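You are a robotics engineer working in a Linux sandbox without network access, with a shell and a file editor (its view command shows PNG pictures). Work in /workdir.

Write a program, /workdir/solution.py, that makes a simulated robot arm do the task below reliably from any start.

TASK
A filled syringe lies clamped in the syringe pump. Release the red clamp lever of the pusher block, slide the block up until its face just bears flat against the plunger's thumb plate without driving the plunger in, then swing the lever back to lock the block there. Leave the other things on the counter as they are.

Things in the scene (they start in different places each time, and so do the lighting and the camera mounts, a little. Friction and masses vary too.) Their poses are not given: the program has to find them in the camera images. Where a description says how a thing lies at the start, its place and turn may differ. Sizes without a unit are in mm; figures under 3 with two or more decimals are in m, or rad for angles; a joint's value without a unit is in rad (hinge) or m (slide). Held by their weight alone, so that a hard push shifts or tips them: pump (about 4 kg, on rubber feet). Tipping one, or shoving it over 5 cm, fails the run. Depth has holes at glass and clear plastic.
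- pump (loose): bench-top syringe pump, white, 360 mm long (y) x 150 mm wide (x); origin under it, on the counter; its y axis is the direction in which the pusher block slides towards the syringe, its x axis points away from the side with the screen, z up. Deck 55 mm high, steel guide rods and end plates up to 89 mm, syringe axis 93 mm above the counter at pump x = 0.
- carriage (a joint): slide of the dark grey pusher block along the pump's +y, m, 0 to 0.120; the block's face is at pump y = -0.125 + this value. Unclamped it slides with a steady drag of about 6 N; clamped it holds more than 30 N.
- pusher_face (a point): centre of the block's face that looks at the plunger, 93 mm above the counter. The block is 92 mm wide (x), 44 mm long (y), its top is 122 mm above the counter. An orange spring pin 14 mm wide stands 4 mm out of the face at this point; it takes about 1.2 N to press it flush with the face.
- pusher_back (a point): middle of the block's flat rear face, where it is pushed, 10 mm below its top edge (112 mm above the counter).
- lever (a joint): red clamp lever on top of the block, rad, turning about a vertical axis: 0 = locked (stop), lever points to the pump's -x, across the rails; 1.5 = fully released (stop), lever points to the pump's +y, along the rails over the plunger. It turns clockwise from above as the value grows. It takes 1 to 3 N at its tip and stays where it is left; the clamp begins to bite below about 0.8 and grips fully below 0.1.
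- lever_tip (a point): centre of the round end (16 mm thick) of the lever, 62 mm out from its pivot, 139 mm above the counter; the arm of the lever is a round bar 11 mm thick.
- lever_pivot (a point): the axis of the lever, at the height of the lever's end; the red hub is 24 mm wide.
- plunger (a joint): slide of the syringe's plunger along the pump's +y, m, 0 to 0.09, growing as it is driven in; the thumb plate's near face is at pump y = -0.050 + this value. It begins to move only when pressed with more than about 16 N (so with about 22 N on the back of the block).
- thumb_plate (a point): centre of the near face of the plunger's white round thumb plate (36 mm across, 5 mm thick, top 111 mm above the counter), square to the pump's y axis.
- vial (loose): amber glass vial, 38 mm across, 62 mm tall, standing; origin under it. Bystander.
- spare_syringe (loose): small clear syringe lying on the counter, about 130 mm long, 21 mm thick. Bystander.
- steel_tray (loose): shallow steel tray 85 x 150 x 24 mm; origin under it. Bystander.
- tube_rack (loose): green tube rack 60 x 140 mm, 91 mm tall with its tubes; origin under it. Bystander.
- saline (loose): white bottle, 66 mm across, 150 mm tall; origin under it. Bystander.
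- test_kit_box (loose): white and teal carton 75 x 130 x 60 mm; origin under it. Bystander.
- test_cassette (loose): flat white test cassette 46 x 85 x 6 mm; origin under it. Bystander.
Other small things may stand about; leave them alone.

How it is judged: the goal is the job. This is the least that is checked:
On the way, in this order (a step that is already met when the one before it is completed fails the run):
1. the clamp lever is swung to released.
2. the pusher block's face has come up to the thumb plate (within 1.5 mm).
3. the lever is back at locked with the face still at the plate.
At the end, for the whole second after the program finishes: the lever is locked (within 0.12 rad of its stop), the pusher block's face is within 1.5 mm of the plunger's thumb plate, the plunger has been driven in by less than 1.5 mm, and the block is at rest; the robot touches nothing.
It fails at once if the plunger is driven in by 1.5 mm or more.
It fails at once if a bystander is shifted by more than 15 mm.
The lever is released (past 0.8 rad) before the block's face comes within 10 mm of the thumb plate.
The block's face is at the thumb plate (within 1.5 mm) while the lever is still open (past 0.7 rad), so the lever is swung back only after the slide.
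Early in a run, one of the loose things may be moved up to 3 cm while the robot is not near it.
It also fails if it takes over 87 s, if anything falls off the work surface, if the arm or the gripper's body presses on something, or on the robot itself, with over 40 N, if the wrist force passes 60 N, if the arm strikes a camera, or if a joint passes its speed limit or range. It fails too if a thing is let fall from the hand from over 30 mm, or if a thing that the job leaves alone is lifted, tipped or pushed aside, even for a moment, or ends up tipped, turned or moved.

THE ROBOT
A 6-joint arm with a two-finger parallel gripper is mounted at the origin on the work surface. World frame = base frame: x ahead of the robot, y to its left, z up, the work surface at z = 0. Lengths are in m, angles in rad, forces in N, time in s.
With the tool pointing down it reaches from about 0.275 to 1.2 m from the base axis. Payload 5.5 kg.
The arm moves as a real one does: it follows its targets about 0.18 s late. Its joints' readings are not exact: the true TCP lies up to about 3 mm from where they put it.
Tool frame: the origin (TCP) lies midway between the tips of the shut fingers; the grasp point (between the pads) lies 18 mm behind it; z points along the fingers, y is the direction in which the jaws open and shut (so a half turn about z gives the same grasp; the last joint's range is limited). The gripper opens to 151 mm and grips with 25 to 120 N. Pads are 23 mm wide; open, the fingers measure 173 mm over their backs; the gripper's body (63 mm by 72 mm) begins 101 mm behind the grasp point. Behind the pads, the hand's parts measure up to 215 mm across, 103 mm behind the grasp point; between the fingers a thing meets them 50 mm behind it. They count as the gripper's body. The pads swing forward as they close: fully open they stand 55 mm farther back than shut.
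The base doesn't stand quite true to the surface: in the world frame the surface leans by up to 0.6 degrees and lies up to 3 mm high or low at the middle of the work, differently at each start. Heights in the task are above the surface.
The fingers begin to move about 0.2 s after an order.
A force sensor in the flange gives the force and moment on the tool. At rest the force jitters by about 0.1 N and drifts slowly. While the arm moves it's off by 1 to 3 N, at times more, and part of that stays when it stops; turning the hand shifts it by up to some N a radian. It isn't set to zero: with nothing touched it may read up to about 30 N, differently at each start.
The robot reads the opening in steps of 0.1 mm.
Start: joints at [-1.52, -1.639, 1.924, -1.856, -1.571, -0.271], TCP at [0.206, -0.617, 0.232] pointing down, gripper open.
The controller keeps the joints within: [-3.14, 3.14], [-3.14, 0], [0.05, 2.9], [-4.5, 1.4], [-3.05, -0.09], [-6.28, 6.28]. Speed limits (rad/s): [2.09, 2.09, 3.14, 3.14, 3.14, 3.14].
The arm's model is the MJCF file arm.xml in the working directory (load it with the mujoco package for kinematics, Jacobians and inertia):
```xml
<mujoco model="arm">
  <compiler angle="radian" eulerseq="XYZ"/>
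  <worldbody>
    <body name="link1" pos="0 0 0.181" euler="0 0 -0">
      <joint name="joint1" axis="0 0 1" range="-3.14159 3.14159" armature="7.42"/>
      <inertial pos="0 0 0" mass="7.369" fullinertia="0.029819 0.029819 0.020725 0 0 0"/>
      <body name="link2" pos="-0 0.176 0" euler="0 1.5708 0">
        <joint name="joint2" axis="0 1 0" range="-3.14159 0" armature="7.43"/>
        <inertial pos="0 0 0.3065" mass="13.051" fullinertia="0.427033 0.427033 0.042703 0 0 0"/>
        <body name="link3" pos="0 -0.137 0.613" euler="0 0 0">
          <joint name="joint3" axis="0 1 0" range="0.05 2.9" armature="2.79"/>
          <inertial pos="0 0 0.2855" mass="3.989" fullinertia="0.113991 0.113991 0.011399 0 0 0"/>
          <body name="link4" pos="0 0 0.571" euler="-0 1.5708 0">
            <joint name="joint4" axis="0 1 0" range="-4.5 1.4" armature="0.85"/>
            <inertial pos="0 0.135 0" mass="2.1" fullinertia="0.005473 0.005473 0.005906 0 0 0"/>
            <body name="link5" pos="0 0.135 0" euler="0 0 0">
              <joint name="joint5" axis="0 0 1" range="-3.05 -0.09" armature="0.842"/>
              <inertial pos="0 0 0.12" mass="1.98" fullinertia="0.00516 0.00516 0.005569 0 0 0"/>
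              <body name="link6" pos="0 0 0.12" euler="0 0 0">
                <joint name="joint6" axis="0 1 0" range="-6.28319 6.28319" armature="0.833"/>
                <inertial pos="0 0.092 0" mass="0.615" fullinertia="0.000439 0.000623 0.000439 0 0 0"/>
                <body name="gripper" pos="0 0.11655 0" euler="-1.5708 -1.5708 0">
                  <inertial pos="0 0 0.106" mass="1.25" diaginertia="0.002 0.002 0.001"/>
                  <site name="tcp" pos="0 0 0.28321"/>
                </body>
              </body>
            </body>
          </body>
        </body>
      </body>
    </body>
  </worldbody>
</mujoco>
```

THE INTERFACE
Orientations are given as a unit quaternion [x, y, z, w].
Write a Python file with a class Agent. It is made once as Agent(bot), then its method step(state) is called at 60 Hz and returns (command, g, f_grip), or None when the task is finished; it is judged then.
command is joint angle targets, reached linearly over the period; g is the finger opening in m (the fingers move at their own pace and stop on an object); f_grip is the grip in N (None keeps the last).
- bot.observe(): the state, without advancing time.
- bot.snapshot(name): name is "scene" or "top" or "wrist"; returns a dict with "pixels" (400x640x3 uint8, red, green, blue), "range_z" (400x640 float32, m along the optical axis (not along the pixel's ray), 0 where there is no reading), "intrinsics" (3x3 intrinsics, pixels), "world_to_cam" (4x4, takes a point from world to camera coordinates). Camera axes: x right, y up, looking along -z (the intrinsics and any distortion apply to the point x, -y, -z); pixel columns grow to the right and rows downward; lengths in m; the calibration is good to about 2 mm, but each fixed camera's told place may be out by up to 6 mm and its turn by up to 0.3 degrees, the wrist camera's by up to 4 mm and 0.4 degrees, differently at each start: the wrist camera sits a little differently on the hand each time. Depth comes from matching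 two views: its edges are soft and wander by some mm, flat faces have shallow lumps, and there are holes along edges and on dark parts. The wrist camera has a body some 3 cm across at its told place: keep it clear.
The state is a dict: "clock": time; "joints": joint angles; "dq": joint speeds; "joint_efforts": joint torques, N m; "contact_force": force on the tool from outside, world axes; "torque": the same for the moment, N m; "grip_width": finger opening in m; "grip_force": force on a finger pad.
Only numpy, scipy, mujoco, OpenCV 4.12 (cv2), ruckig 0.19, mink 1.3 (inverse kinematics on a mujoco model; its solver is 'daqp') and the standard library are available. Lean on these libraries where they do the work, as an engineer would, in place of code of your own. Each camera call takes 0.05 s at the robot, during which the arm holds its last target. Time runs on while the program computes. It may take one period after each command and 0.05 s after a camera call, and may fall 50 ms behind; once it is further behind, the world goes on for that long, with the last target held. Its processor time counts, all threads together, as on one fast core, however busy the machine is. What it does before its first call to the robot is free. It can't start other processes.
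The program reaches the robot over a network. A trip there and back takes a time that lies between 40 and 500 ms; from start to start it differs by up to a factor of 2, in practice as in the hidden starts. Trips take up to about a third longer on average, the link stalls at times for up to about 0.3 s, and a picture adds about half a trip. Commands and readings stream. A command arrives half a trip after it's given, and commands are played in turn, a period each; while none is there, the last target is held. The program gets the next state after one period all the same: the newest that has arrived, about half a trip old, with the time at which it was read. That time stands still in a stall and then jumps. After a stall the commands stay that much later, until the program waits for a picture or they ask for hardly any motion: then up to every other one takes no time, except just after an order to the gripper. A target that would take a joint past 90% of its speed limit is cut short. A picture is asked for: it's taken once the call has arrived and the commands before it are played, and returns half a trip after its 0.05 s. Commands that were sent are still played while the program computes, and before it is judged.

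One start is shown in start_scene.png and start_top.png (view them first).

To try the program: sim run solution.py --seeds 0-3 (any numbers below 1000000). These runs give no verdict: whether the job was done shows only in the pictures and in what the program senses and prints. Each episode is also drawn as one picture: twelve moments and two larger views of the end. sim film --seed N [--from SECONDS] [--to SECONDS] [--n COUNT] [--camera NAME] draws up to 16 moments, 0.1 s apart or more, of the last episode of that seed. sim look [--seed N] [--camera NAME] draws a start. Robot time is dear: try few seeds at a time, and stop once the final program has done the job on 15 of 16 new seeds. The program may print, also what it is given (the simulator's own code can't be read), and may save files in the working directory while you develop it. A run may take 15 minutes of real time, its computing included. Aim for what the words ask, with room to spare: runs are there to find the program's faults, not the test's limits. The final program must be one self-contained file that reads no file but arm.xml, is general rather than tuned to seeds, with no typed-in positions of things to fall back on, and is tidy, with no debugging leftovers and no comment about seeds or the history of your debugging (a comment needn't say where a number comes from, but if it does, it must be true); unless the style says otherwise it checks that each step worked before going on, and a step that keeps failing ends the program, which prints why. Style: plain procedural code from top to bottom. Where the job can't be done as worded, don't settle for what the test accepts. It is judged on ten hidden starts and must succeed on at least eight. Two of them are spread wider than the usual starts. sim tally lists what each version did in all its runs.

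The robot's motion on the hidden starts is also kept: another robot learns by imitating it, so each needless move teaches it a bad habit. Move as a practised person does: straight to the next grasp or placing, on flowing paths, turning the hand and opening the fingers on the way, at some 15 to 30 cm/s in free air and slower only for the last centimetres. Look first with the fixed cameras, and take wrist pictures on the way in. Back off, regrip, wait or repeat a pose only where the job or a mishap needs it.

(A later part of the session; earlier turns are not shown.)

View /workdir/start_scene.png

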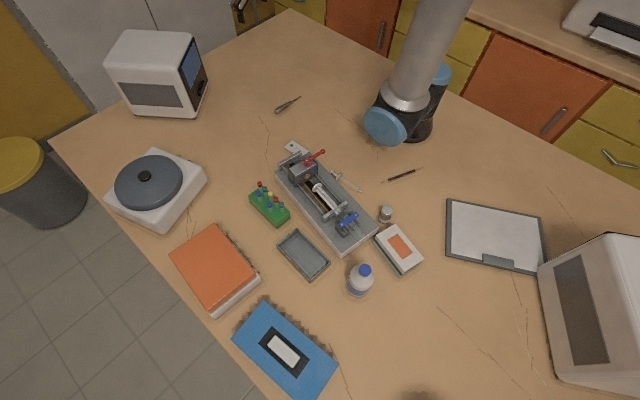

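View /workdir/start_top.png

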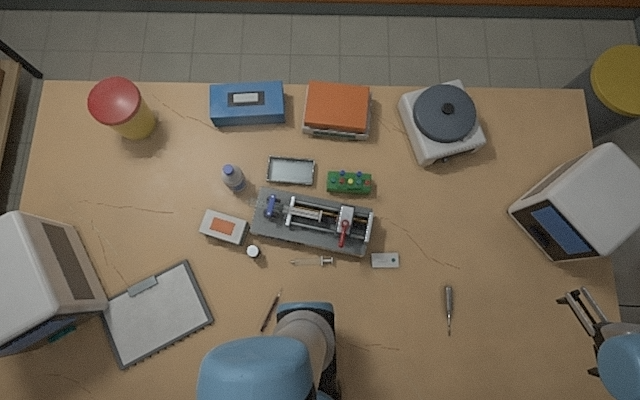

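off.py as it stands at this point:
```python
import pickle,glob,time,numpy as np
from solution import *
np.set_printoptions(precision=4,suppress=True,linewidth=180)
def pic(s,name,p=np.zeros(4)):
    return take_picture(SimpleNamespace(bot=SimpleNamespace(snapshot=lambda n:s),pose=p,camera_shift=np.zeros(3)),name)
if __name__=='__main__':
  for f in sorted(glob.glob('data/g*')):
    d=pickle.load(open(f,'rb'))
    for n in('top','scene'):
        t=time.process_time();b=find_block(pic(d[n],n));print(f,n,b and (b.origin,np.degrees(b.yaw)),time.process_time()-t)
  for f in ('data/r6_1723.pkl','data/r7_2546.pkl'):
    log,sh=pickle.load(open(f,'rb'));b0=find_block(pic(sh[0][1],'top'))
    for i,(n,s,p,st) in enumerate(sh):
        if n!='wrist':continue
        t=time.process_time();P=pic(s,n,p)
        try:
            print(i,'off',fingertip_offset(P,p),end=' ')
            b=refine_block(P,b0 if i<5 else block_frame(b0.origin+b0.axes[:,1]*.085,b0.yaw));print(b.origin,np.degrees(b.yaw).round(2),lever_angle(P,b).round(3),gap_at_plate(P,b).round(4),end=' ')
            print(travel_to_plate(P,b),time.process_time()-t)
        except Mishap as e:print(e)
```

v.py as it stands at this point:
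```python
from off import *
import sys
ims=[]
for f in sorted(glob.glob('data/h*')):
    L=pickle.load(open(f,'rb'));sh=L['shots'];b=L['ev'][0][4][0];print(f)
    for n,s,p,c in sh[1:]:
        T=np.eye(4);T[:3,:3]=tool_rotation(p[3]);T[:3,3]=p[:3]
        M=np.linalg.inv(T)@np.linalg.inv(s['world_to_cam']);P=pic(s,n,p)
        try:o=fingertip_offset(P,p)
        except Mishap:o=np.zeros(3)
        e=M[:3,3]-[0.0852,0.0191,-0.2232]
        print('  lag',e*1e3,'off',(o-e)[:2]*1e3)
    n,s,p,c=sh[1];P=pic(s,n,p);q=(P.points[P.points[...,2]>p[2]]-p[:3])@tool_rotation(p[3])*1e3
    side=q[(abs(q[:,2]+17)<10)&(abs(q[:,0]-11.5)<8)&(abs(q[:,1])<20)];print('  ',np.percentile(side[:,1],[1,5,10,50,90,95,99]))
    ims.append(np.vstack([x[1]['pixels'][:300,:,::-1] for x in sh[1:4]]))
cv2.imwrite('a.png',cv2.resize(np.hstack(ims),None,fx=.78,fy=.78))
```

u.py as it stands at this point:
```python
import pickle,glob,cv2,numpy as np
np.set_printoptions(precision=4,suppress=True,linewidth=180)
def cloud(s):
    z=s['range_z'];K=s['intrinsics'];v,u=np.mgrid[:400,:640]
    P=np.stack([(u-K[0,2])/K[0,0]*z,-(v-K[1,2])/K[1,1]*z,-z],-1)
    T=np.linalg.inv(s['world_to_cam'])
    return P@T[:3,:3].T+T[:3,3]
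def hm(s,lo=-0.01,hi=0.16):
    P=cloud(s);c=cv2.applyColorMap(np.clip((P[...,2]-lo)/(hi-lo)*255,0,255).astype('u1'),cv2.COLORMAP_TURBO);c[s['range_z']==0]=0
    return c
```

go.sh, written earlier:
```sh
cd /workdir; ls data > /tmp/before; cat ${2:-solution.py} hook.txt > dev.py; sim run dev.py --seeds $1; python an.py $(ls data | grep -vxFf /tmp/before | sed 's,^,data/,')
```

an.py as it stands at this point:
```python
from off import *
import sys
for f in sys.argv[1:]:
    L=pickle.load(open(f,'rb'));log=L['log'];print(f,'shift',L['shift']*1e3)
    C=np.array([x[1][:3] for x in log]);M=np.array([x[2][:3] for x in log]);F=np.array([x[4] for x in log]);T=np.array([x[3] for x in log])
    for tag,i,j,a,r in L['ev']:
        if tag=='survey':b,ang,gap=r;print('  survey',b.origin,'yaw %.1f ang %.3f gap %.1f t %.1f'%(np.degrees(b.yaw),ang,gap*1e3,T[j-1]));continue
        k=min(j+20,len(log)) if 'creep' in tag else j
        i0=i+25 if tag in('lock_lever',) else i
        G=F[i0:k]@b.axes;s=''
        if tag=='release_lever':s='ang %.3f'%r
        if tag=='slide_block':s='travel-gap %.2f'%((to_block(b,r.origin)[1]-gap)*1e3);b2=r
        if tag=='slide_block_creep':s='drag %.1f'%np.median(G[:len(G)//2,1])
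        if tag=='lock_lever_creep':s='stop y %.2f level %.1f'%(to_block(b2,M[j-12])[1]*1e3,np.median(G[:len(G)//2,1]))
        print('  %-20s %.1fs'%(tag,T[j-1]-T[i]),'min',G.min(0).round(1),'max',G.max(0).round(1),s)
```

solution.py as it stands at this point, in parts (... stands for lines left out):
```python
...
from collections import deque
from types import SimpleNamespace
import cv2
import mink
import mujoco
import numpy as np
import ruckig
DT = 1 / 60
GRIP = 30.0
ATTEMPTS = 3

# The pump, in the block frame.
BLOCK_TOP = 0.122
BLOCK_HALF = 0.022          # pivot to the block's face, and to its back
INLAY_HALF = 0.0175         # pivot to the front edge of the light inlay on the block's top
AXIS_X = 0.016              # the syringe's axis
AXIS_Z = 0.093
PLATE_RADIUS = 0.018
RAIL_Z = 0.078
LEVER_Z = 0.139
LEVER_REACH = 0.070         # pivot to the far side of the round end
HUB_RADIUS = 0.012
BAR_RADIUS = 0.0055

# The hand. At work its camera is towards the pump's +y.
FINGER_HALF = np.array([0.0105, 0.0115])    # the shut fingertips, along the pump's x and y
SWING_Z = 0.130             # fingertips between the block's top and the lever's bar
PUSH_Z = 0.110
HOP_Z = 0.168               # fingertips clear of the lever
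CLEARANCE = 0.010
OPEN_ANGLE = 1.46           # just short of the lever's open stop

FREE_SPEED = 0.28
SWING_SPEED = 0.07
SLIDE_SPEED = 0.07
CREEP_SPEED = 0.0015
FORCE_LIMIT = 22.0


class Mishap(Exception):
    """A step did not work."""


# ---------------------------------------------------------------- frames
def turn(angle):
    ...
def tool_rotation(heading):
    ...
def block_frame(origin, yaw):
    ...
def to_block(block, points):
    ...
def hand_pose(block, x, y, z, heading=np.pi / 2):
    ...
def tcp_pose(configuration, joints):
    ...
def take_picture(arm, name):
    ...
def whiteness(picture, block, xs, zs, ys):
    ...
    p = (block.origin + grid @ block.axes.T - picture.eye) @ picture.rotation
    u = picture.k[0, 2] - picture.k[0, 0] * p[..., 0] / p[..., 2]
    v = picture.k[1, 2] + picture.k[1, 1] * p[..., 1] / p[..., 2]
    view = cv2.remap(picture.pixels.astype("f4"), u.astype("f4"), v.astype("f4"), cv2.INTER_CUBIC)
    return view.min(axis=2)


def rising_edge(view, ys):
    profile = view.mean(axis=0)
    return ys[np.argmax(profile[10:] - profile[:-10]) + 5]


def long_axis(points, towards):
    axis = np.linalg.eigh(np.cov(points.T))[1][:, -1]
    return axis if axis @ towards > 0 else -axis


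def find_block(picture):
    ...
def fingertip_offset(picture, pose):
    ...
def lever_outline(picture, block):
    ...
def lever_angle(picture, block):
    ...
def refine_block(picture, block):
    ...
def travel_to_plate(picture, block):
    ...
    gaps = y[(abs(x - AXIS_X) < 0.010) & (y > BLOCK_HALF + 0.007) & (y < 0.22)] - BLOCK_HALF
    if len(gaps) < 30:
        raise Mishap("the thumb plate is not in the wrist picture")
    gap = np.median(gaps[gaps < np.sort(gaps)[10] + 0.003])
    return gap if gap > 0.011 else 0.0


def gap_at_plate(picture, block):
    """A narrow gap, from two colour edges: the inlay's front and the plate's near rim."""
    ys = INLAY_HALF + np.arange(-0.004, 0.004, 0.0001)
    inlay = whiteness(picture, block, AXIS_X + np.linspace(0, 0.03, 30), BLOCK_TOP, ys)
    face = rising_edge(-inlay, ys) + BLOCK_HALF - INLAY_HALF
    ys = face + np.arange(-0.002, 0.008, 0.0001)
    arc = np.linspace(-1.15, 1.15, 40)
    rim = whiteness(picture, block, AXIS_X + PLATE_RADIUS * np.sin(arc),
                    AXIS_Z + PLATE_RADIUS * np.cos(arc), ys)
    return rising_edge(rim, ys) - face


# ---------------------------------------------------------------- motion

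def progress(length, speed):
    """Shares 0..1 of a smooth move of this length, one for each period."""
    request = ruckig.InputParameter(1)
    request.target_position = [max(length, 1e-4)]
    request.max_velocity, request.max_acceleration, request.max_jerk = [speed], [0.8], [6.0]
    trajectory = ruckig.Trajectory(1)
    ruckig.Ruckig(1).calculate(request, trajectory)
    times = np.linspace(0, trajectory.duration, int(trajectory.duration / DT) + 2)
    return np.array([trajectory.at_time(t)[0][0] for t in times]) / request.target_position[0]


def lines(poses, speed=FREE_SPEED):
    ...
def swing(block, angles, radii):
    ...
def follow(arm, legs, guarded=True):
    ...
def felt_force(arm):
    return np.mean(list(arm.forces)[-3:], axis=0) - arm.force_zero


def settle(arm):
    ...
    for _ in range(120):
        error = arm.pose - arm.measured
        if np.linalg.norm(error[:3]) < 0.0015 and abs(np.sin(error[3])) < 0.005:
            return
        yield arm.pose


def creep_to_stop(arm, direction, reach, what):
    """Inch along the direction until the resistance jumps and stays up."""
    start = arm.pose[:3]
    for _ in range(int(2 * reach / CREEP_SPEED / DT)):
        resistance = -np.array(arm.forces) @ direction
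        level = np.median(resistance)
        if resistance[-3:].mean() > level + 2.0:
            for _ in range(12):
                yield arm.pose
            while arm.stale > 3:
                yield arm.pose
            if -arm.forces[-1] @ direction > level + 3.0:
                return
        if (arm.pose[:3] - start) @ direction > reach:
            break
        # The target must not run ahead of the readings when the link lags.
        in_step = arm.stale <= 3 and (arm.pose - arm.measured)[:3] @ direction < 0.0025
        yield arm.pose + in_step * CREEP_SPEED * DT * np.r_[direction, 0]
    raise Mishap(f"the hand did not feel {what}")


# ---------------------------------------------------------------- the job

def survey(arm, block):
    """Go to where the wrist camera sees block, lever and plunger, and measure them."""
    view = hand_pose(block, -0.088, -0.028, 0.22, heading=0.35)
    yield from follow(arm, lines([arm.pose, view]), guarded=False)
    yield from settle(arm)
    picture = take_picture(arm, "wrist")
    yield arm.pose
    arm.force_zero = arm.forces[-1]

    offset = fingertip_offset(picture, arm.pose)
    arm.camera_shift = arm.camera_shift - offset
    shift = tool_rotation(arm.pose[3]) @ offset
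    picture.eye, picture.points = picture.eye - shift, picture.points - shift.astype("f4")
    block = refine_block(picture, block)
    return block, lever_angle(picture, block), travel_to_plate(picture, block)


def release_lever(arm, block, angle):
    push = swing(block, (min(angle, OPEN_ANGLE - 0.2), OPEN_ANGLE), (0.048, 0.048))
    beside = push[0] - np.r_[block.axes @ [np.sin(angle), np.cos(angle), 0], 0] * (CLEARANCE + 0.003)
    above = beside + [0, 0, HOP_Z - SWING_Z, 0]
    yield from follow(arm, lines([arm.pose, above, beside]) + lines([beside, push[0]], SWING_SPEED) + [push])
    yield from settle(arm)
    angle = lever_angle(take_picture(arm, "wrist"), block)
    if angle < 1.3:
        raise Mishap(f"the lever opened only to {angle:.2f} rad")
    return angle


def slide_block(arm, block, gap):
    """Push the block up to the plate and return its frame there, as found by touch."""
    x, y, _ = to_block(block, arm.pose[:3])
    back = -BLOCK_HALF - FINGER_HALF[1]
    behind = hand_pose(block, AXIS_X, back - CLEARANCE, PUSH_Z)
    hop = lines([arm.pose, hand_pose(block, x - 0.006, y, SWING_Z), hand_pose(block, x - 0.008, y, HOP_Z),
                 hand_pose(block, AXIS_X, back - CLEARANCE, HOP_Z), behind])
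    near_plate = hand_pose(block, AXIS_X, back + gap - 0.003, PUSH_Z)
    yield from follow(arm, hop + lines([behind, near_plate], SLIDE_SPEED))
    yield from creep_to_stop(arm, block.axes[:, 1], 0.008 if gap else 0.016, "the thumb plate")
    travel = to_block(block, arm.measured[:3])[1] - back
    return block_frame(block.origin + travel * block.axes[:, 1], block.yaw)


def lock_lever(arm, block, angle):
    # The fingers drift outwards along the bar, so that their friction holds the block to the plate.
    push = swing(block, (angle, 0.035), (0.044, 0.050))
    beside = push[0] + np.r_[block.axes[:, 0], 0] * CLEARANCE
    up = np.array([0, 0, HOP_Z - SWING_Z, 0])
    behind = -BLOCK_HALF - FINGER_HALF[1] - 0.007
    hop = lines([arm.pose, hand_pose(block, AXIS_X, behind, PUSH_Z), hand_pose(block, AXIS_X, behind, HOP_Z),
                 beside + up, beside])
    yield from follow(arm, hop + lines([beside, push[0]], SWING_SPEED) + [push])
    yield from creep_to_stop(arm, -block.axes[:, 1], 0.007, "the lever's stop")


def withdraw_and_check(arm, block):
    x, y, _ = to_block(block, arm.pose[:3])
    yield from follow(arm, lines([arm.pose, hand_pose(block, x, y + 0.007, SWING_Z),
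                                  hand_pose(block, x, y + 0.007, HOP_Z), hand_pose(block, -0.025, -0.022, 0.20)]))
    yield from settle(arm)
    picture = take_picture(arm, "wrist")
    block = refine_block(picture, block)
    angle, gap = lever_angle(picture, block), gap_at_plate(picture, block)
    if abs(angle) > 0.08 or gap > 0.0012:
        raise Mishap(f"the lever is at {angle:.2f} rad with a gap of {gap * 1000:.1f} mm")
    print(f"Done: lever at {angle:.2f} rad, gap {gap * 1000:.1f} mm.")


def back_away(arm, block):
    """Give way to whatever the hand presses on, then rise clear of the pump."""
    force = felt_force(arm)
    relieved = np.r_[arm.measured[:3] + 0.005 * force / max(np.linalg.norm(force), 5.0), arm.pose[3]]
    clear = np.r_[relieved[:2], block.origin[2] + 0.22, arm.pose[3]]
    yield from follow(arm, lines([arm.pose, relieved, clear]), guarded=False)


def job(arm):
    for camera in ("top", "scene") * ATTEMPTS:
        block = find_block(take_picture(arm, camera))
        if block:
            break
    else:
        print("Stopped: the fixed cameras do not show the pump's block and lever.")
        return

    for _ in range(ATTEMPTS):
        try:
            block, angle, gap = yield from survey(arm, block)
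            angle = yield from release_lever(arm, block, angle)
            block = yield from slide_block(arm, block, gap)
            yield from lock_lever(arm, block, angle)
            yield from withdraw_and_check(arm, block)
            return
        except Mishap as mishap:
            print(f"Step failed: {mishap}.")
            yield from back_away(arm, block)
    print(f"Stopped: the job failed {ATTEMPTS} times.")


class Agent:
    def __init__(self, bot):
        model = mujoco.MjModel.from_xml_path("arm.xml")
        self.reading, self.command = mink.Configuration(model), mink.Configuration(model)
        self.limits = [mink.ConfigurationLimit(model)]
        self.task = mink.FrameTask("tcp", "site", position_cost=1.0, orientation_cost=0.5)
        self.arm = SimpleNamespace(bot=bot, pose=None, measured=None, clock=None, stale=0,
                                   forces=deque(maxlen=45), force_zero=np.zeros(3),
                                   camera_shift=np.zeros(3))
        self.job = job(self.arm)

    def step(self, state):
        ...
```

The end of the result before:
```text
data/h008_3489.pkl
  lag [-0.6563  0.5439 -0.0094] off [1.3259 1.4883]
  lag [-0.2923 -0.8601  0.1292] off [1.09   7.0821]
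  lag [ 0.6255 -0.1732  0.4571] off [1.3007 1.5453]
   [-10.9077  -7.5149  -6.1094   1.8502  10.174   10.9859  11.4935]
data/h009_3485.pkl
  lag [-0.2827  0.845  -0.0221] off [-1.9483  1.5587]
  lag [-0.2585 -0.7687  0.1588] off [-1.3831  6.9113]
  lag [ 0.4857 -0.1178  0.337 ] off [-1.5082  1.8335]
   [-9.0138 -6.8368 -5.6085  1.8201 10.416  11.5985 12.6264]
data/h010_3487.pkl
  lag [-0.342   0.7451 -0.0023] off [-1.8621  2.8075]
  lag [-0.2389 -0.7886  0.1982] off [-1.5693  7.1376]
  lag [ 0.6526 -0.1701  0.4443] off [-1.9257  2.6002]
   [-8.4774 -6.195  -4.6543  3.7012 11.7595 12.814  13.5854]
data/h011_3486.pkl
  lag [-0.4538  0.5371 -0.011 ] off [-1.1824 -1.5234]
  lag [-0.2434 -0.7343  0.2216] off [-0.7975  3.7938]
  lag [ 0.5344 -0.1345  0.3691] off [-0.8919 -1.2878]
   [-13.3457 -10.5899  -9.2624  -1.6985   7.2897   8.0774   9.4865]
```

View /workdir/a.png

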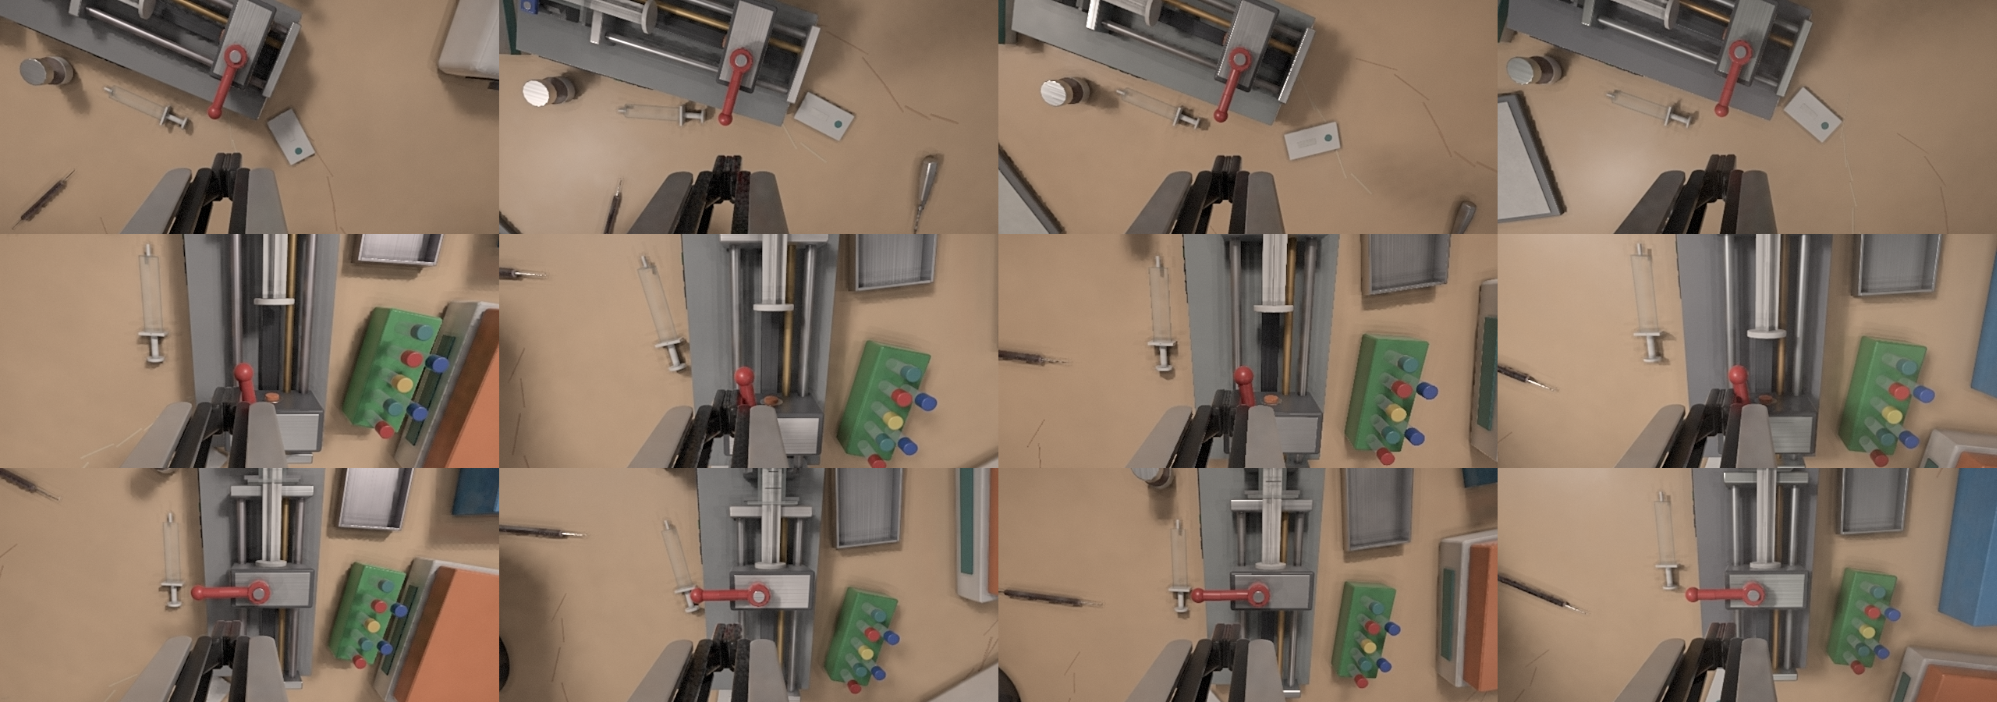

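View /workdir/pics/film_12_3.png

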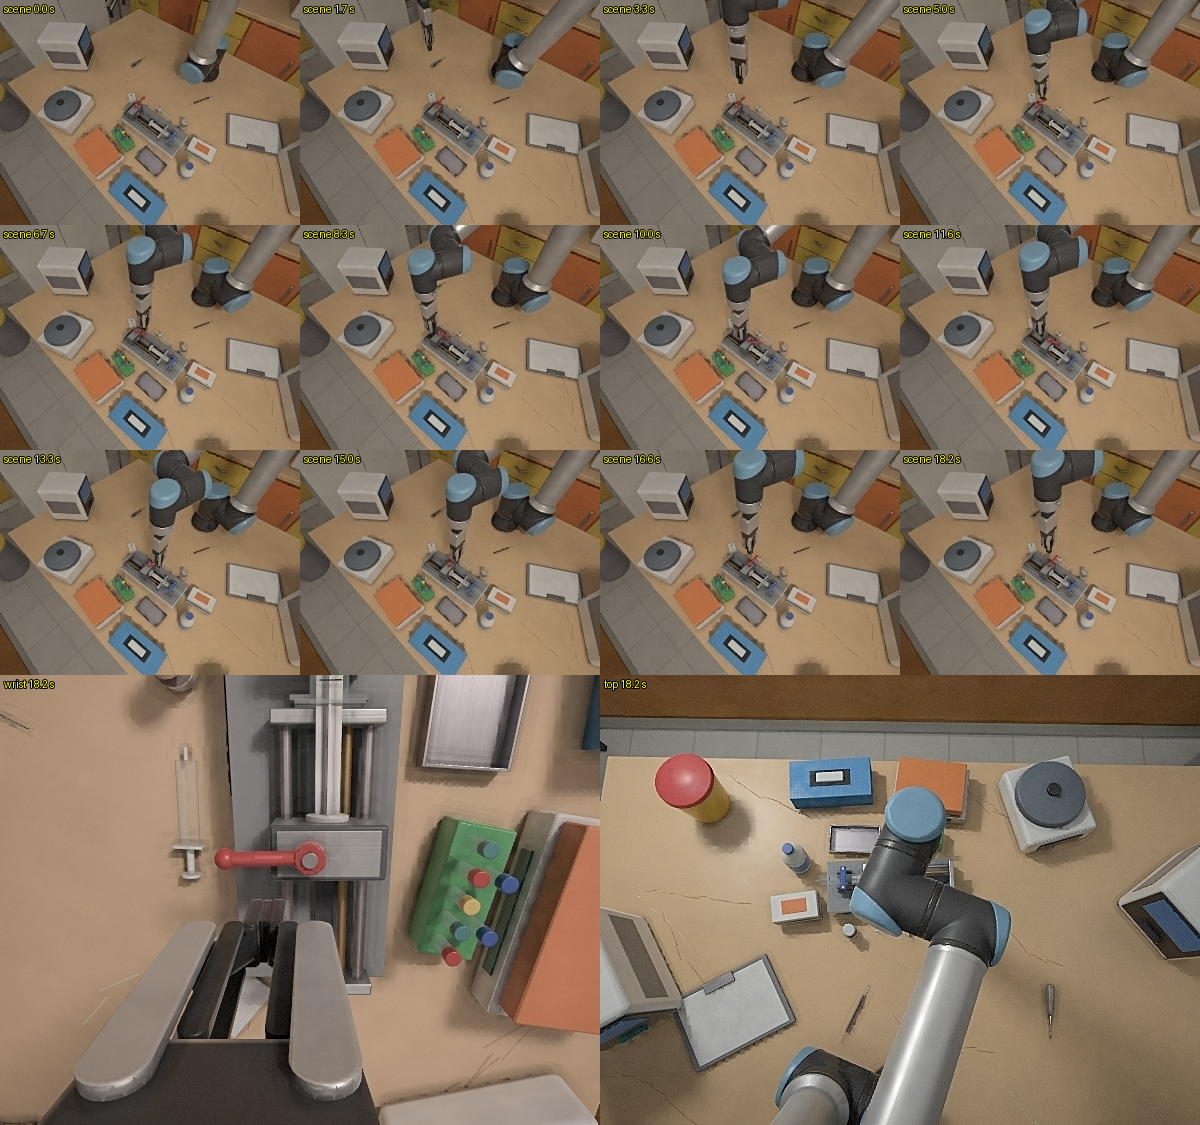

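```bash
cd /workdir; python - <<'E'
s=open('solution.py').read()
def rep(a,b):
    global s
    assert a in s,a
    s=s.replace(a,b)
rep("[0.0105, 0.0115]","[0.0095, 0.0115]")
rep("def survey(arm, block):","def survey(arm, block, height):")
rep("-0.088, -0.028, 0.22, heading=0.35","-0.085, -0.020, height, heading=0.0")
rep("fingertip_offset(picture, arm.pose)","fingertip_offset(picture, arm.measured)")
rep("for _ in range(ATTEMPTS):\n        try:\n            block, angle, gap = yield from survey(arm, block)\n            angle = yield from",
    "for attempt in range(ATTEMPTS):\n        try:\n            block, angle, gap = yield from survey(arm, block, VIEW_Z + 0.04 * attempt)\n            yield from")
rep("lock_lever(arm, block, angle)","lock_lever(arm, block)")
rep("(angle, 0.035)","(LEVER_STOP, 0.04)")
rep("""        raise Mishap(f"the lever opened only to {angle:.2f} rad")
    return angle
""","""        raise Mishap(f"the lever opened only to {angle:.2f} rad")
    arm.force_zero = arm.forces[-1]     # turning the hand has shifted the sensor's offset
""")
rep("OPEN_ANGLE = 1.46           # just short of the lever's open stop\n","VIEW_Z = 0.24\nOPEN_ANGLE = LEVER_STOP - 0.035\n".replace("VIEW_Z = 0.24\n",""))
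rep("CLEARANCE = 0.010\n","VIEW_Z = 0.24\nCLEARANCE = 0.010\n")
rep("HUB_RADIUS = 0.012\n","LEVER_STOP = 1.5            # fully released\nHUB_RADIUS = 0.012\n")
rep("hand_pose(block, -0.025, -0.022, 0.20)","hand_pose(block, -0.030, -0.012, 0.20)")
rep("block.origin[2] + 0.22","block.origin[2] + VIEW_Z")
rep("""    profile = view.mean(axis=0)
    return ys[np.argmax(profile[10:] - profile[:-10]) + 5]
""","""    \"\"\"Where the rows brighten most; well-lit rows count more than shaded ones.\"\"\"
    rise = np.maximum(view[:, 10:] - view[:, :-10], 0)
    return ys[np.argmax(np.sum(rise ** 2, axis=0)) + 5]
""")
rep("back + gap - 0.003","back + gap - 0.004")
rep("0.008 if gap else 0.016","0.009 if gap else 0.018")
open('solution.py','w').write(s)
h=open('hook.txt').read()
h=h.replace("        _L['shift']=a.camera_shift\n","        _L['shift']=a.camera_shift;a.pose=a.measured;a.bot.snapshot('top')\n")
open('hook.txt','w').write(h)
a=open('an.py').read()
a=a.replace("s='ang %.3f'%r","n,sh,p,c=L['shots'][2];P=pic(sh,n,p);P.eye=P.eye+tool_rotation(p[3])@c;s='ang %.3f'%lever_angle(P,b)")
a=a.replace("T[j-1]));continue","T[j-1]),'coarse off',(to_block(b,a[0].origin)[:2]*1e3).round(0),round(np.degrees(a[0].yaw-b.yaw),1));continue")
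open('an.py','w').write(a)
E
python off.py | tail -4; bash go.sh 4-9
```

```text
5 off [0.0019 0.0036 0.    ] [ 0.5064 -0.0653  0.0026] -19.38 1.496 0.0 0.016337130428845742 0.05104294800000009
6 off [0.001  0.0041 0.    ] [ 0.5112 -0.0515  0.0027] -19.38 1.497 -0.0002 0.0 0.0493212660000002
7 off [-0.0015  0.0018  0.    ] [ 0.5111 -0.0516  0.0027] -19.38 1.497 -0.0001 0.0 0.05314061800000003
8 off [0.0019 0.0007 0.    ] [ 0.5102 -0.0525  0.0021] -19.38 -0.003 0.0001 0.0 0.053475694999999934
seed 4: ran (36.54 s)
  peaks (forces smoothed over 0.04 s; joint_speed as a share of its limit): {'wrist_N': 13.49, 'joint_speed': 0.56}
  printed:
    Step failed: the lever is at -0.01 rad with a gap of 3.3 mm.
    Done: lever at -0.01 rad, gap 0.1 mm.
    /workdir/data/h015_6160.pkl
seed 5: ran (20.32 s)
  peaks (forces smoothed over 0.04 s; joint_speed as a share of its limit): {'wrist_N': 12.58, 'joint_speed': 0.55}
  printed:
    Done: lever at 0.00 rad, gap 0.1 mm.
    /workdir/data/h013_6159.pkl
seed 6: ran (19.11 s)
  peaks (forces smoothed over 0.04 s; joint_speed as a share of its limit): {'wrist_N': 12.07, 'joint_speed': 0.54}
  printed:
    Done: lever at 0.01 rad, gap 0.1 mm.
    /workdir/data/h014_6162.pkl
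seed 7: ran (20.05 s)
  peaks (forces smoothed over 0.04 s; joint_speed as a share of its limit): {'wrist_N': 13.08, 'joint_speed': 0.56}
  printed:
    Done: lever at -0.00 rad, gap -0.2 mm.
    /workdir/data/h012_6163.pkl
seed 8: ran (18.62 s)
  peaks (forces smoothed over 0.04 s; joint_speed as a share of its limit): {'wrist_N': 11.88, 'joint_speed': 0.54}
  printed:
    Done: lever at 0.05 rad, gap -0.2 mm.
    /workdir/data/h016_6798.pkl
seed 9: ran (36.49 s)
  peaks (forces smoothed over 0.04 s; joint_speed as a share of its limit): {'wrist_N': 12.49, 'joint_speed': 0.54}
  printed:
    Step failed: the lever is at -0.00 rad with a gap of 3.3 mm.
    Done: lever at -0.00 rad, gap -0.2 mm.
    /workdir/data/h017_6838.pkl
seed 4 drawn, picture: /workdir/pics/film_18_4.png
seed 5 drawn, picture: /workdir/pics/film_18_5.png
seed 6 drawn, picture: /workdir/pics/film_18_6.png
seed 7 drawn, picture: /workdir/pics/film_18_7.png
seed 8 drawn, picture: /workdir/pics/film_18_8.png
seed 9 drawn, picture: /workdir/pics/film_18_9.png
6 run
data/h012_6163.pkl shift [ 0.2476 -1.0657  0.    ]
  survey [0.5655 0.0284 0.0028] yaw -10.7 ang 0.011 gap 101.9 t 3.5 coarse off [3. 1.] 0.2
  release_lever        3.1s min [-5.2 -5.2 -1. ] max [0.8 0.9 2.1] ang 1.424
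  slide_block_creep    2.8s min [  1.5 -11.5  -1.1] max [5.5 1.1 3.9] drag -6.1
  slide_block          6.1s min [ -0.3 -11.1  -2.4] max [5.5 2.7 4.8] travel-gap -1.71
  lock_lever_creep     1.4s min [ 1.8 -0.1 -2.2] max [ 6.2  9.4 -0.6] stop y 18.38 level 4.8
  lock_lever           4.3s min [ 0.9 -1.3 -2.8] max [6.2 8.9 0.4] 
  withdraw_and_check   1.3s min [ 0.9 -0.3 -2.7] max [4.5 9.4 0.1] 
data/h013_6159.pkl shift [-3.1548 -3.0965  0.    ]
  survey [ 0.4784 -0.0818 -0.003 ] yaw -8.9 ang 0.008 gap 89.9 t 3.1 coarse off [7. 4.] -2.0
  release_lever        3.2s min [-1.2 -4.8 -1.2] max [2.9 1.2 2. ] ang 1.424
  slide_block_creep    3.0s min [  0.6 -11.5  -0.3] max [2.6 1.1 6. ] drag -6.2
  slide_block          6.2s min [  0.  -10.9  -1.8] max [3.2 2.3 6.2] travel-gap -1.26
  lock_lever_creep     1.9s min [ 2.   0.5 -1. ] max [6.1 9.8 1.9] stop y 17.69 level 4.9
  lock_lever           4.8s min [ 1.1 -1.3 -2.1] max [6.1 9.4 1.9] 
  withdraw_and_check   1.3s min [ 0.9 -0.9 -1.9] max [3.7 9.8 1.9] 
data/h014_6162.pkl shift [-0.4513 -2.7144  0.    ]
  survey [ 0.5321 -0.0865  0.0054] yaw -4.9 ang 0.005 gap 70.3 t 3.1 coarse off [2. 3.] 2.0
  release_lever        3.1s min [-3.4 -7.9 -1.5] max [0.5 0.4 1.2] ang 1.424
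  slide_block_creep    3.6s min [  2.1 -11.8  -1.1] max [4.1 0.6 5.5] drag -6.4
  slide_block          6.4s min [ -0.7 -11.1  -1.9] max [4.1 2.9 6.9] travel-gap -0.70
  lock_lever_creep     0.4s min [ 1.8 -0.1 -0.4] max [7.  4.6 1.9] stop y 27.14 level 3.6
  lock_lever           3.3s min [ 1.  -1.4 -2.3] max [7.  4.5 1.9] 
  withdraw_and_check   1.4s min [ 1.  -0.2 -1.9] max [5.7 4.6 0.8] 
data/h015_6160.pkl shift [-1.1223 -1.6452  0.    ]
  survey [ 0.4903  0.0356 -0.0003] yaw -17.1 ang -0.011 gap 71.0 t 3.4 coarse off [-0.  2.] 0.0
  release_lever        3.3s min [-2.  -1.1 -1.6] max [1.9 3.8 1.4] ang 1.434
  slide_block_creep    3.1s min [  0.4 -10.8   0. ] max [2.1 3.  5.1] drag -5.0
  slide_block          6.0s min [ -0.5 -10.1  -1.5] max [2.3 4.1 6.3] travel-gap -0.92
  lock_lever_creep     1.7s min [ 0.9  1.8 -0.5] max [ 5.7 10.5  1.3] stop y 18.18 level 5.5
  lock_lever           4.6s min [ 0.3 -0.1 -1.9] max [ 5.7 10.1  1.8] 
  back_away            0.9s min [ 0.5  1.  -1.3] max [1.8 2.4 1.1] 
  survey [ 0.5113  0.104  -0.0006] yaw -16.9 ang -0.006 gap 0.0 t 21.6 coarse off [ 0. -2.] -0.2
Traceback (most recent call last):
  File "/workdir/an.py", line 11, in <module>
    if tag=='release_lever':n,sh,p,c=L['shots'][2];P=pic(sh,n,p);P.eye=P.eye+tool_rotation(p[3])@c;s='ang %.3f'%lever_angle(P,b)
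                                                                                                                ~~~~~~~~~~~^^^^^
  File "/workdir/solution.py", line 187, in lever_angle
    raise Mishap("the lever's end is not in the wrist picture")
solution.Mishap: the lever's end is not in the wrist picture
```

```bash
cd /workdir; cat > v.py <<'E'
from off import *
ims=[]
for f in sorted(glob.glob('data/h*')):
    L=pickle.load(open(f,'rb'));sh=L['shots'];b=[e for e in L['ev'] if e[0]=='slide_block'][0][4]
    n,s,p,c=sh[3];P=pic(s,n,p);b=refine_block(P,b);g=gap_at_plate(P,b)
    v=whiteness(P,b,np.arange(-.01,.042,.00013),.111,np.arange(.005,.045,.00013));v=np.clip(v*1.2,0,255).astype('u1');v[:20,131]=255;v[:20,169]=255
    cv2.putText(v,'%.1f'%(g*1e3),(5,380),0,1,255,2);ims.append(v)
    ys=np.arange(.018,.036,.0005);arc=np.linspace(-1.15,1.15,40)
    print(f,whiteness(P,b,AXIS_X+.018*np.sin(arc),.093+.018*np.cos(arc),ys).mean(0).astype(int))
cv2.imwrite('a.png',np.vstack([np.hstack(ims[:5]),np.hstack(ims[5:10])]))
E
python v.py
```

View /workdir/a.png

```text
data/h008_3489.pkl [ 85  83  81  84  90  94  93  90  94 106 120 128 129 128 128 132 140 148 151 147 136 124 107  89  80  81  80  82  86  88  90  91  92  94  94  95]
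data/h009_3485.pkl [ 77  77  78  80  83  86  87  85  90 101 112 120 122 122 123 126 130 134 135 133 127 120 108  95  87  83  80  82  83  85  87  88  89  90  92  93]
data/h010_3487.pkl [ 81  79  74  75  82  90  94  93  93  99 111 121 124 124 123 126 131 138 145 146 141 131 120 111 103  96  94  93  93  94  96  97  98  99 101 101]
data/h011_3486.pkl [ 78  77  79  86  94 100 102 102 105 113 121 125 125 126 128 131 133 132 127 121 115 108 101  93  88  88  88  90  92  93  95  95  96  98  98  99]
data/h012_6163.pkl [ 78  77  78  82  84  83  78  79  93 115 131 139 139 138 139 141 144 144 139 131 123 116 109 103  98  94  91  89  89  91  92  94  95  97  99 100]
data/h013_6159.pkl [ 80  81  80  82  85  88  86  82  81  87  99 110 116 116 116 117 121 128 135 140 139 133 124 114 104  95  86  82  82  84  86  87  88  89  90  92]
data/h014_6162.pkl [ 54  55  61  67  70  70  72  79  89  97 100 102 103 106 108 108 102  93  86  82  78  74  69  63  60  59  60  62  65  68  70  71  73  75  77  78]
data/h015_6160.pkl [53 54 56 61 65 66 65 63 66 71 75 76 76 77 79 83 87 91 93 90 85 77 69 61 57 53 54 57 60 62 65 67 69 71 73 76]
data/h016_6798.pkl [43 45 50 57 59 58 56 60 67 74 77 77 77 78 80 83 84 85 85 83 78 72 66 60 53 50 50 51 52 54 56 57 58 60 64 67]
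data/h017_6838.pkl [ 82  85  87  89  92  93  93  91  91  95 103 111 114 114 114 116 121 130 139 142 140 132 122 111 102  95  91  88  88  90  91  92  93  95  97  97]
```

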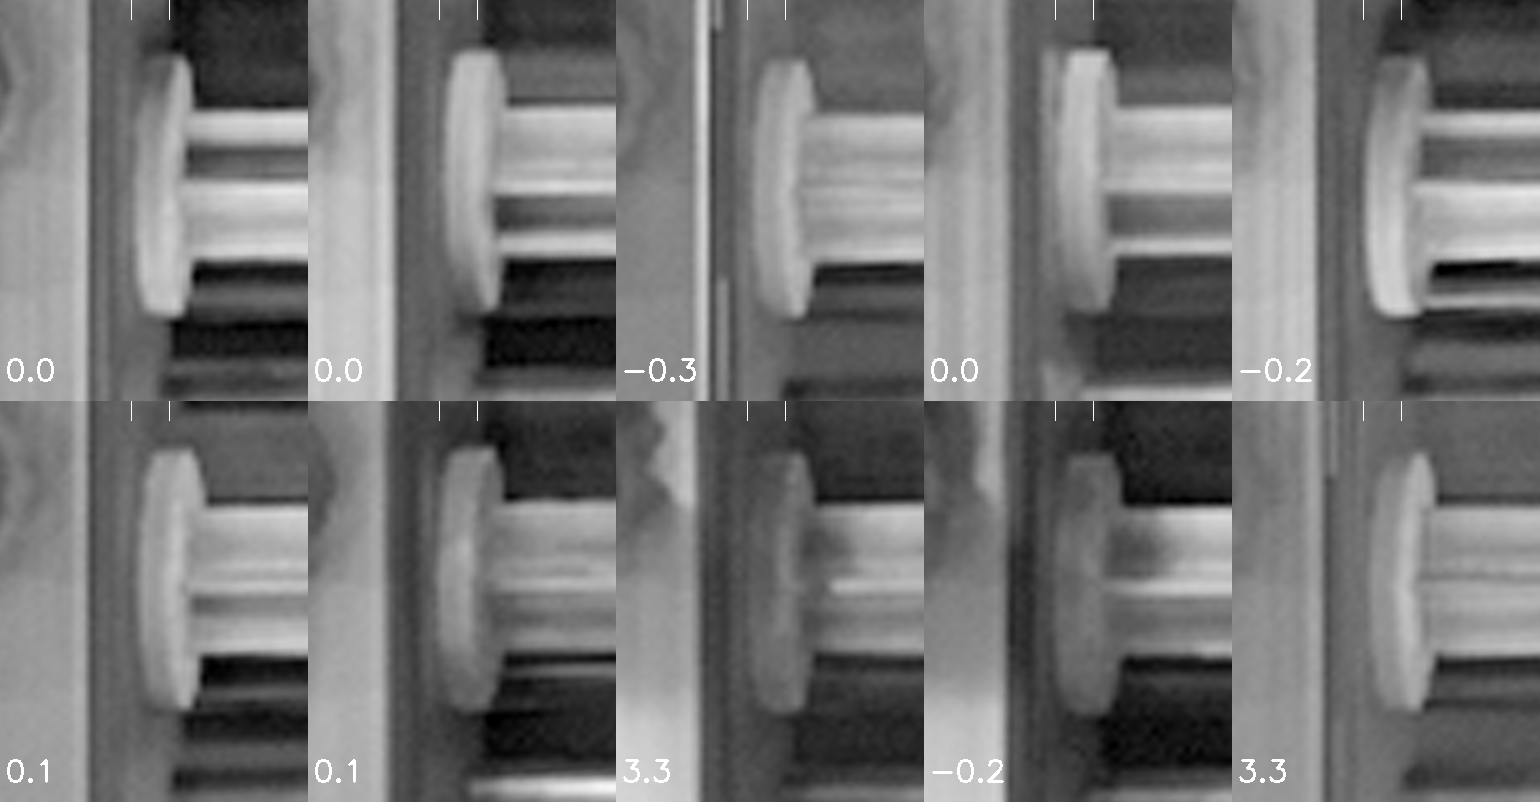

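```bash
cd /workdir; python - <<'E'
s=open('solution.py').read()
def rep(a,b):
    global s
    assert a in s,a
    s=s.replace(a,b)
a=s.index('def rising_edge');b=s.index('def long_axis');s=s[:a]+s[b:]
a=s.index('def gap_at_plate');b=s.index('# ---------------------------------------------------------------- motion')
s=s[:a]+'''def gap_at_plate(picture, block):
    """A narrow gap, from colour edges: the inlay's front and both sides of the thumb plate."""
    def brightening(xs, zs, ys):
        return np.mean(whiteness(picture, block, xs, zs, ys + 0.0007)
                       - whiteness(picture, block, xs, zs, ys - 0.0007), axis=0)

    def rim(angles):
        return AXIS_X + PLATE_RADIUS * np.sin(angles), AXIS_Z + PLATE_RADIUS * np.cos(angles)

    ys = INLAY_HALF + np.arange(-0.004, 0.004, 0.0001)
    inlay_front = ys[np.argmin(brightening(AXIS_X + np.linspace(0, 0.03, 30), BLOCK_TOP, ys))]
    gaps = np.arange(-0.002, 0.02, 0.0001)
    ys = inlay_front + BLOCK_HALF - INLAY_HALF + gaps
    upper_arc = np.linspace(-1.15, 1.15, 40)
    beside_rod = np.r_[np.linspace(-2.3, -1.9, 10), np.linspace(1.9, 2.3, 10)]
    match = brightening(*rim(upper_arc), ys) - brightening(*rim(beside_rod), ys + PLATE_THICKNESS)
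    return gaps[np.argmax(match)]


'''+s[b:]
rep("PLATE_RADIUS = 0.018\n","PLATE_RADIUS = 0.018\nPLATE_THICKNESS = 0.005\n")
a=s.index('def creep_to_stop');b=s.index('# ---------------------------------------------------------------- the job')
s=s[:a]+'''def creep_to_stop(arm, direction, reach, what):
    """Inch along the direction until the resistance jumps and stays up."""
    start = arm.pose[:3]
    recent = deque(maxlen=45)
    for _ in range(int(2 * reach / CREEP_SPEED / DT)):
        # Advance and judge only while the readings are fresh and the arm is near its target.
        if arm.stale > 3 or (arm.pose - arm.measured)[:3] @ direction > 0.0025:
            yield arm.pose
            continue
        recent.append(-felt_force(arm) @ direction)
        level = np.median(recent)
        if recent[-1] > min(level + 2.0, CREEP_FORCE_LIMIT):
            for _ in range(12):
                yield arm.pose
            while arm.stale > 3:
                yield arm.pose
            if -felt_force(arm) @ direction > min(level + 3.0, CREEP_FORCE_LIMIT):
                return
        if (arm.pose[:3] - start) @ direction > reach:
            break
        yield arm.pose + CREEP_SPEED * DT * np.r_[direction, 0]
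    raise Mishap(f"the hand did not feel {what}")


'''+s[b:]
rep("FORCE_LIMIT = 22.0\n","CREEP_FORCE_LIMIT = 16.0\nFORCE_LIMIT = 22.0\n")
rep("np.mean(list(arm.forces)[-3:], axis=0)","np.mean(arm.forces, axis=0)")
rep("deque(maxlen=45), force_zero","deque(maxlen=3), force_zero")
rep("back + gap - 0.004","back + gap - 0.0035")
open('solution.py','w').write(s)
a=open('an.py').read()
a=a.replace("if tag=='release_lever':","if tag=='release_lever' and i<500:")
open('an.py','w').write(a)
E
cat > v.py <<'E'
from off import *
for f in sorted(glob.glob('data/h*')):
    L=pickle.load(open(f,'rb'));sh=L['shots'];b=[e for e in L['ev'] if e[0]=='slide_block'][0][4]
    n,s,p,c=sh[3];P=pic(s,n,p);b=refine_block(P,b);print(f,'%.1f'%(1e3*gap_at_plate(P,b)))
E
python v.py; python off.py | tail -4; python an.py data/h01[5-7]*
cat > w.py <<'E'
from u import *
import sys
r=[]
for f in sys.argv[1:]:
    L=pickle.load(open(f,'rb'));a=L['shots'][0][1]['pixels'];b=L['shots'][-1][1]['pixels']
    g=lambda x:cv2.cvtColor(x,cv2.COLOR_RGB2GRAY)[100:300,140:440]
    r.append(np.dstack([g(a),g(b),g(b)]))
while len(r)%4:r.append(r[0]*0)
cv2.imwrite('a.png',cv2.resize(np.vstack([np.hstack(r[i:i+4]) for i in range(0,len(r),4)]),None,fx=1.5,fy=1.5))
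E
python w.py data/h01[2-7]*
```

View /workdir/a.png

```text
data/h008_3489.pkl -0.6
data/h009_3485.pkl -0.5
data/h010_3487.pkl -1.0
data/h011_3486.pkl -0.7
data/h012_6163.pkl -0.4
data/h013_6159.pkl -0.4
data/h014_6162.pkl -0.4
data/h015_6160.pkl -1.0
data/h016_6798.pkl -0.6
data/h017_6838.pkl -1.1
5 off [0.0019 0.0036 0.    ] [ 0.5064 -0.0653  0.0026] -19.38 1.496 0.0138 0.016337130428845742 0.04850094000000005
6 off [0.001  0.0041 0.    ] [ 0.5112 -0.0515  0.0027] -19.38 1.497 -0.0004 0.0 0.050807782999999995
7 off [-0.0015  0.0018  0.    ] [ 0.5111 -0.0516  0.0027] -19.38 1.497 -0.0004 0.0 0.060470006000000076
8 off [0.0019 0.0007 0.    ] [ 0.5102 -0.0525  0.0021] -19.38 -0.003 -0.0004 0.0 0.05341589499999988
data/h015_6160.pkl shift [-1.1223 -1.6452  0.    ]
  survey [ 0.4903  0.0356 -0.0003] yaw -17.1 ang -0.011 gap 71.0 t 3.4 coarse off [-0.  2.] 0.0
  release_lever        3.3s min [-2.  -1.1 -1.6] max [1.9 3.8 1.4] ang 1.434
  slide_block_creep    3.1s min [  0.4 -10.8   0. ] max [2.1 3.  5.1] drag -5.0
  slide_block          6.0s min [ -0.5 -10.1  -1.5] max [2.3 4.1 6.3] travel-gap -0.92
  lock_lever_creep     1.7s min [ 0.9  1.8 -0.5] max [ 5.7 10.5  1.3] stop y 18.18 level 5.5
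  lock_lever           4.6s min [ 0.3 -0.1 -1.9] max [ 5.7 10.1  1.8] 
  back_away            0.9s min [ 0.5  1.  -1.3] max [1.8 2.4 1.1] 
  survey [ 0.5113  0.104  -0.0006] yaw -16.9 ang -0.006 gap 0.0 t 21.6 coarse off [ 0. -2.] -0.2
  release_lever        3.1s min [-1.5 -1.  -1.7] max [3.  3.4 1.6] 
  slide_block_creep    2.1s min [ 1.5 -4.2 -0.2] max [2.8 2.2 2.2] drag 1.6
  slide_block          4.1s min [-0.3 -3.5 -1.1] max [3.1 2.9 2.1] travel-gap -1.85
  lock_lever_creep     1.3s min [ 1.8  0.8 -0.4] max [ 6.4 11.1  1. ] stop y 18.53 level 5.8
  lock_lever           4.3s min [ 1.2 -0.3 -1.4] max [ 6.8 10.5  2.1] 
  withdraw_and_check   1.6s min [ 1.2  0.4 -1.1] max [ 4.8 11.1  2.1] 
data/h016_6798.pkl shift [ 0.2767 -1.1185  0.    ]
  survey [ 0.5785 -0.0907  0.0003] yaw 7.9 ang -0.013 gap 51.5 t 3.2 coarse off [ 3. -0.] -0.4
  release_lever        3.2s min [-2.9 -0.4 -1.1] max [2.1 6.7 1.6] ang 1.424
  slide_block_creep    3.3s min [ -1.5 -10.6   0.2] max [1.8 1.3 4.4] drag -4.9
  slide_block          5.9s min [-1.5 -9.9 -2.5] max [2.5 3.6 5.2] travel-gap -1.14
  lock_lever_creep     0.2s min [ 2.   1.3 -0.8] max [5.7 5.7 1. ] stop y 33.26 level 5.3
  lock_lever           3.1s min [ 0.2 -1.3 -2.5] max [5.7 5.5 1.3] 
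  withdraw_and_check   1.4s min [ 0.7  0.3 -1.8] max [5.2 5.7 1. ] 
data/h017_6838.pkl shift [-1.1709 -3.3424  0.    ]
  survey [ 0.5455 -0.2777  0.    ] yaw 18.5 ang 0.004 gap 80.3 t 2.4 coarse off [13. 10.] 0.8
  release_lever        3.2s min [-6.  -4.4 -0.9] max [0.8 0.5 1.8] ang 1.435
  slide_block_creep    3.3s min [  0.8 -11.   -0.3] max [ 2.5 -3.6  5.3] drag -5.0
  slide_block          6.3s min [ -1.  -10.5  -1.1] max [2.8 3.6 6. ] travel-gap -1.45
  lock_lever_creep     1.8s min [ 2.   3.5 -0.3] max [ 5.9 11.2  3.9] stop y 18.04 level 6.0
  lock_lever           4.7s min [-0.  -0.6 -1.7] max [ 5.9 10.6  3.6] 
  back_away            0.9s min [ 0.7  1.  -0.7] max [1.7 2.8 0.6] 
  survey [ 0.5197 -0.2024 -0.0001] yaw 18.5 ang 0.003 gap 0.0 t 21.0 coarse off [ 1. -1.] 0.0
  release_lever        3.1s min [-6.5 -3.2 -1.5] max [0.1 1.9 2.1] 
  slide_block_creep    2.6s min [ 1.2 -4.  -3.8] max [2.9 1.8 0.9] drag 1.2
  slide_block          4.6s min [ 0.  -3.4 -3.2] max [3.2 2.6 2.1] travel-gap -1.15
  lock_lever_creep     1.5s min [ 2.1  0.1 -0.4] max [ 6.2 10.2  3.5] stop y 18.31 level 5.5
  lock_lever           4.5s min [ 0.8 -0.6 -1. ] max [6.4 9.8 2.9] 
  withdraw_and_check   1.3s min [ 1.1  0.1 -1.2] max [ 4.2 10.2  3.5]
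```

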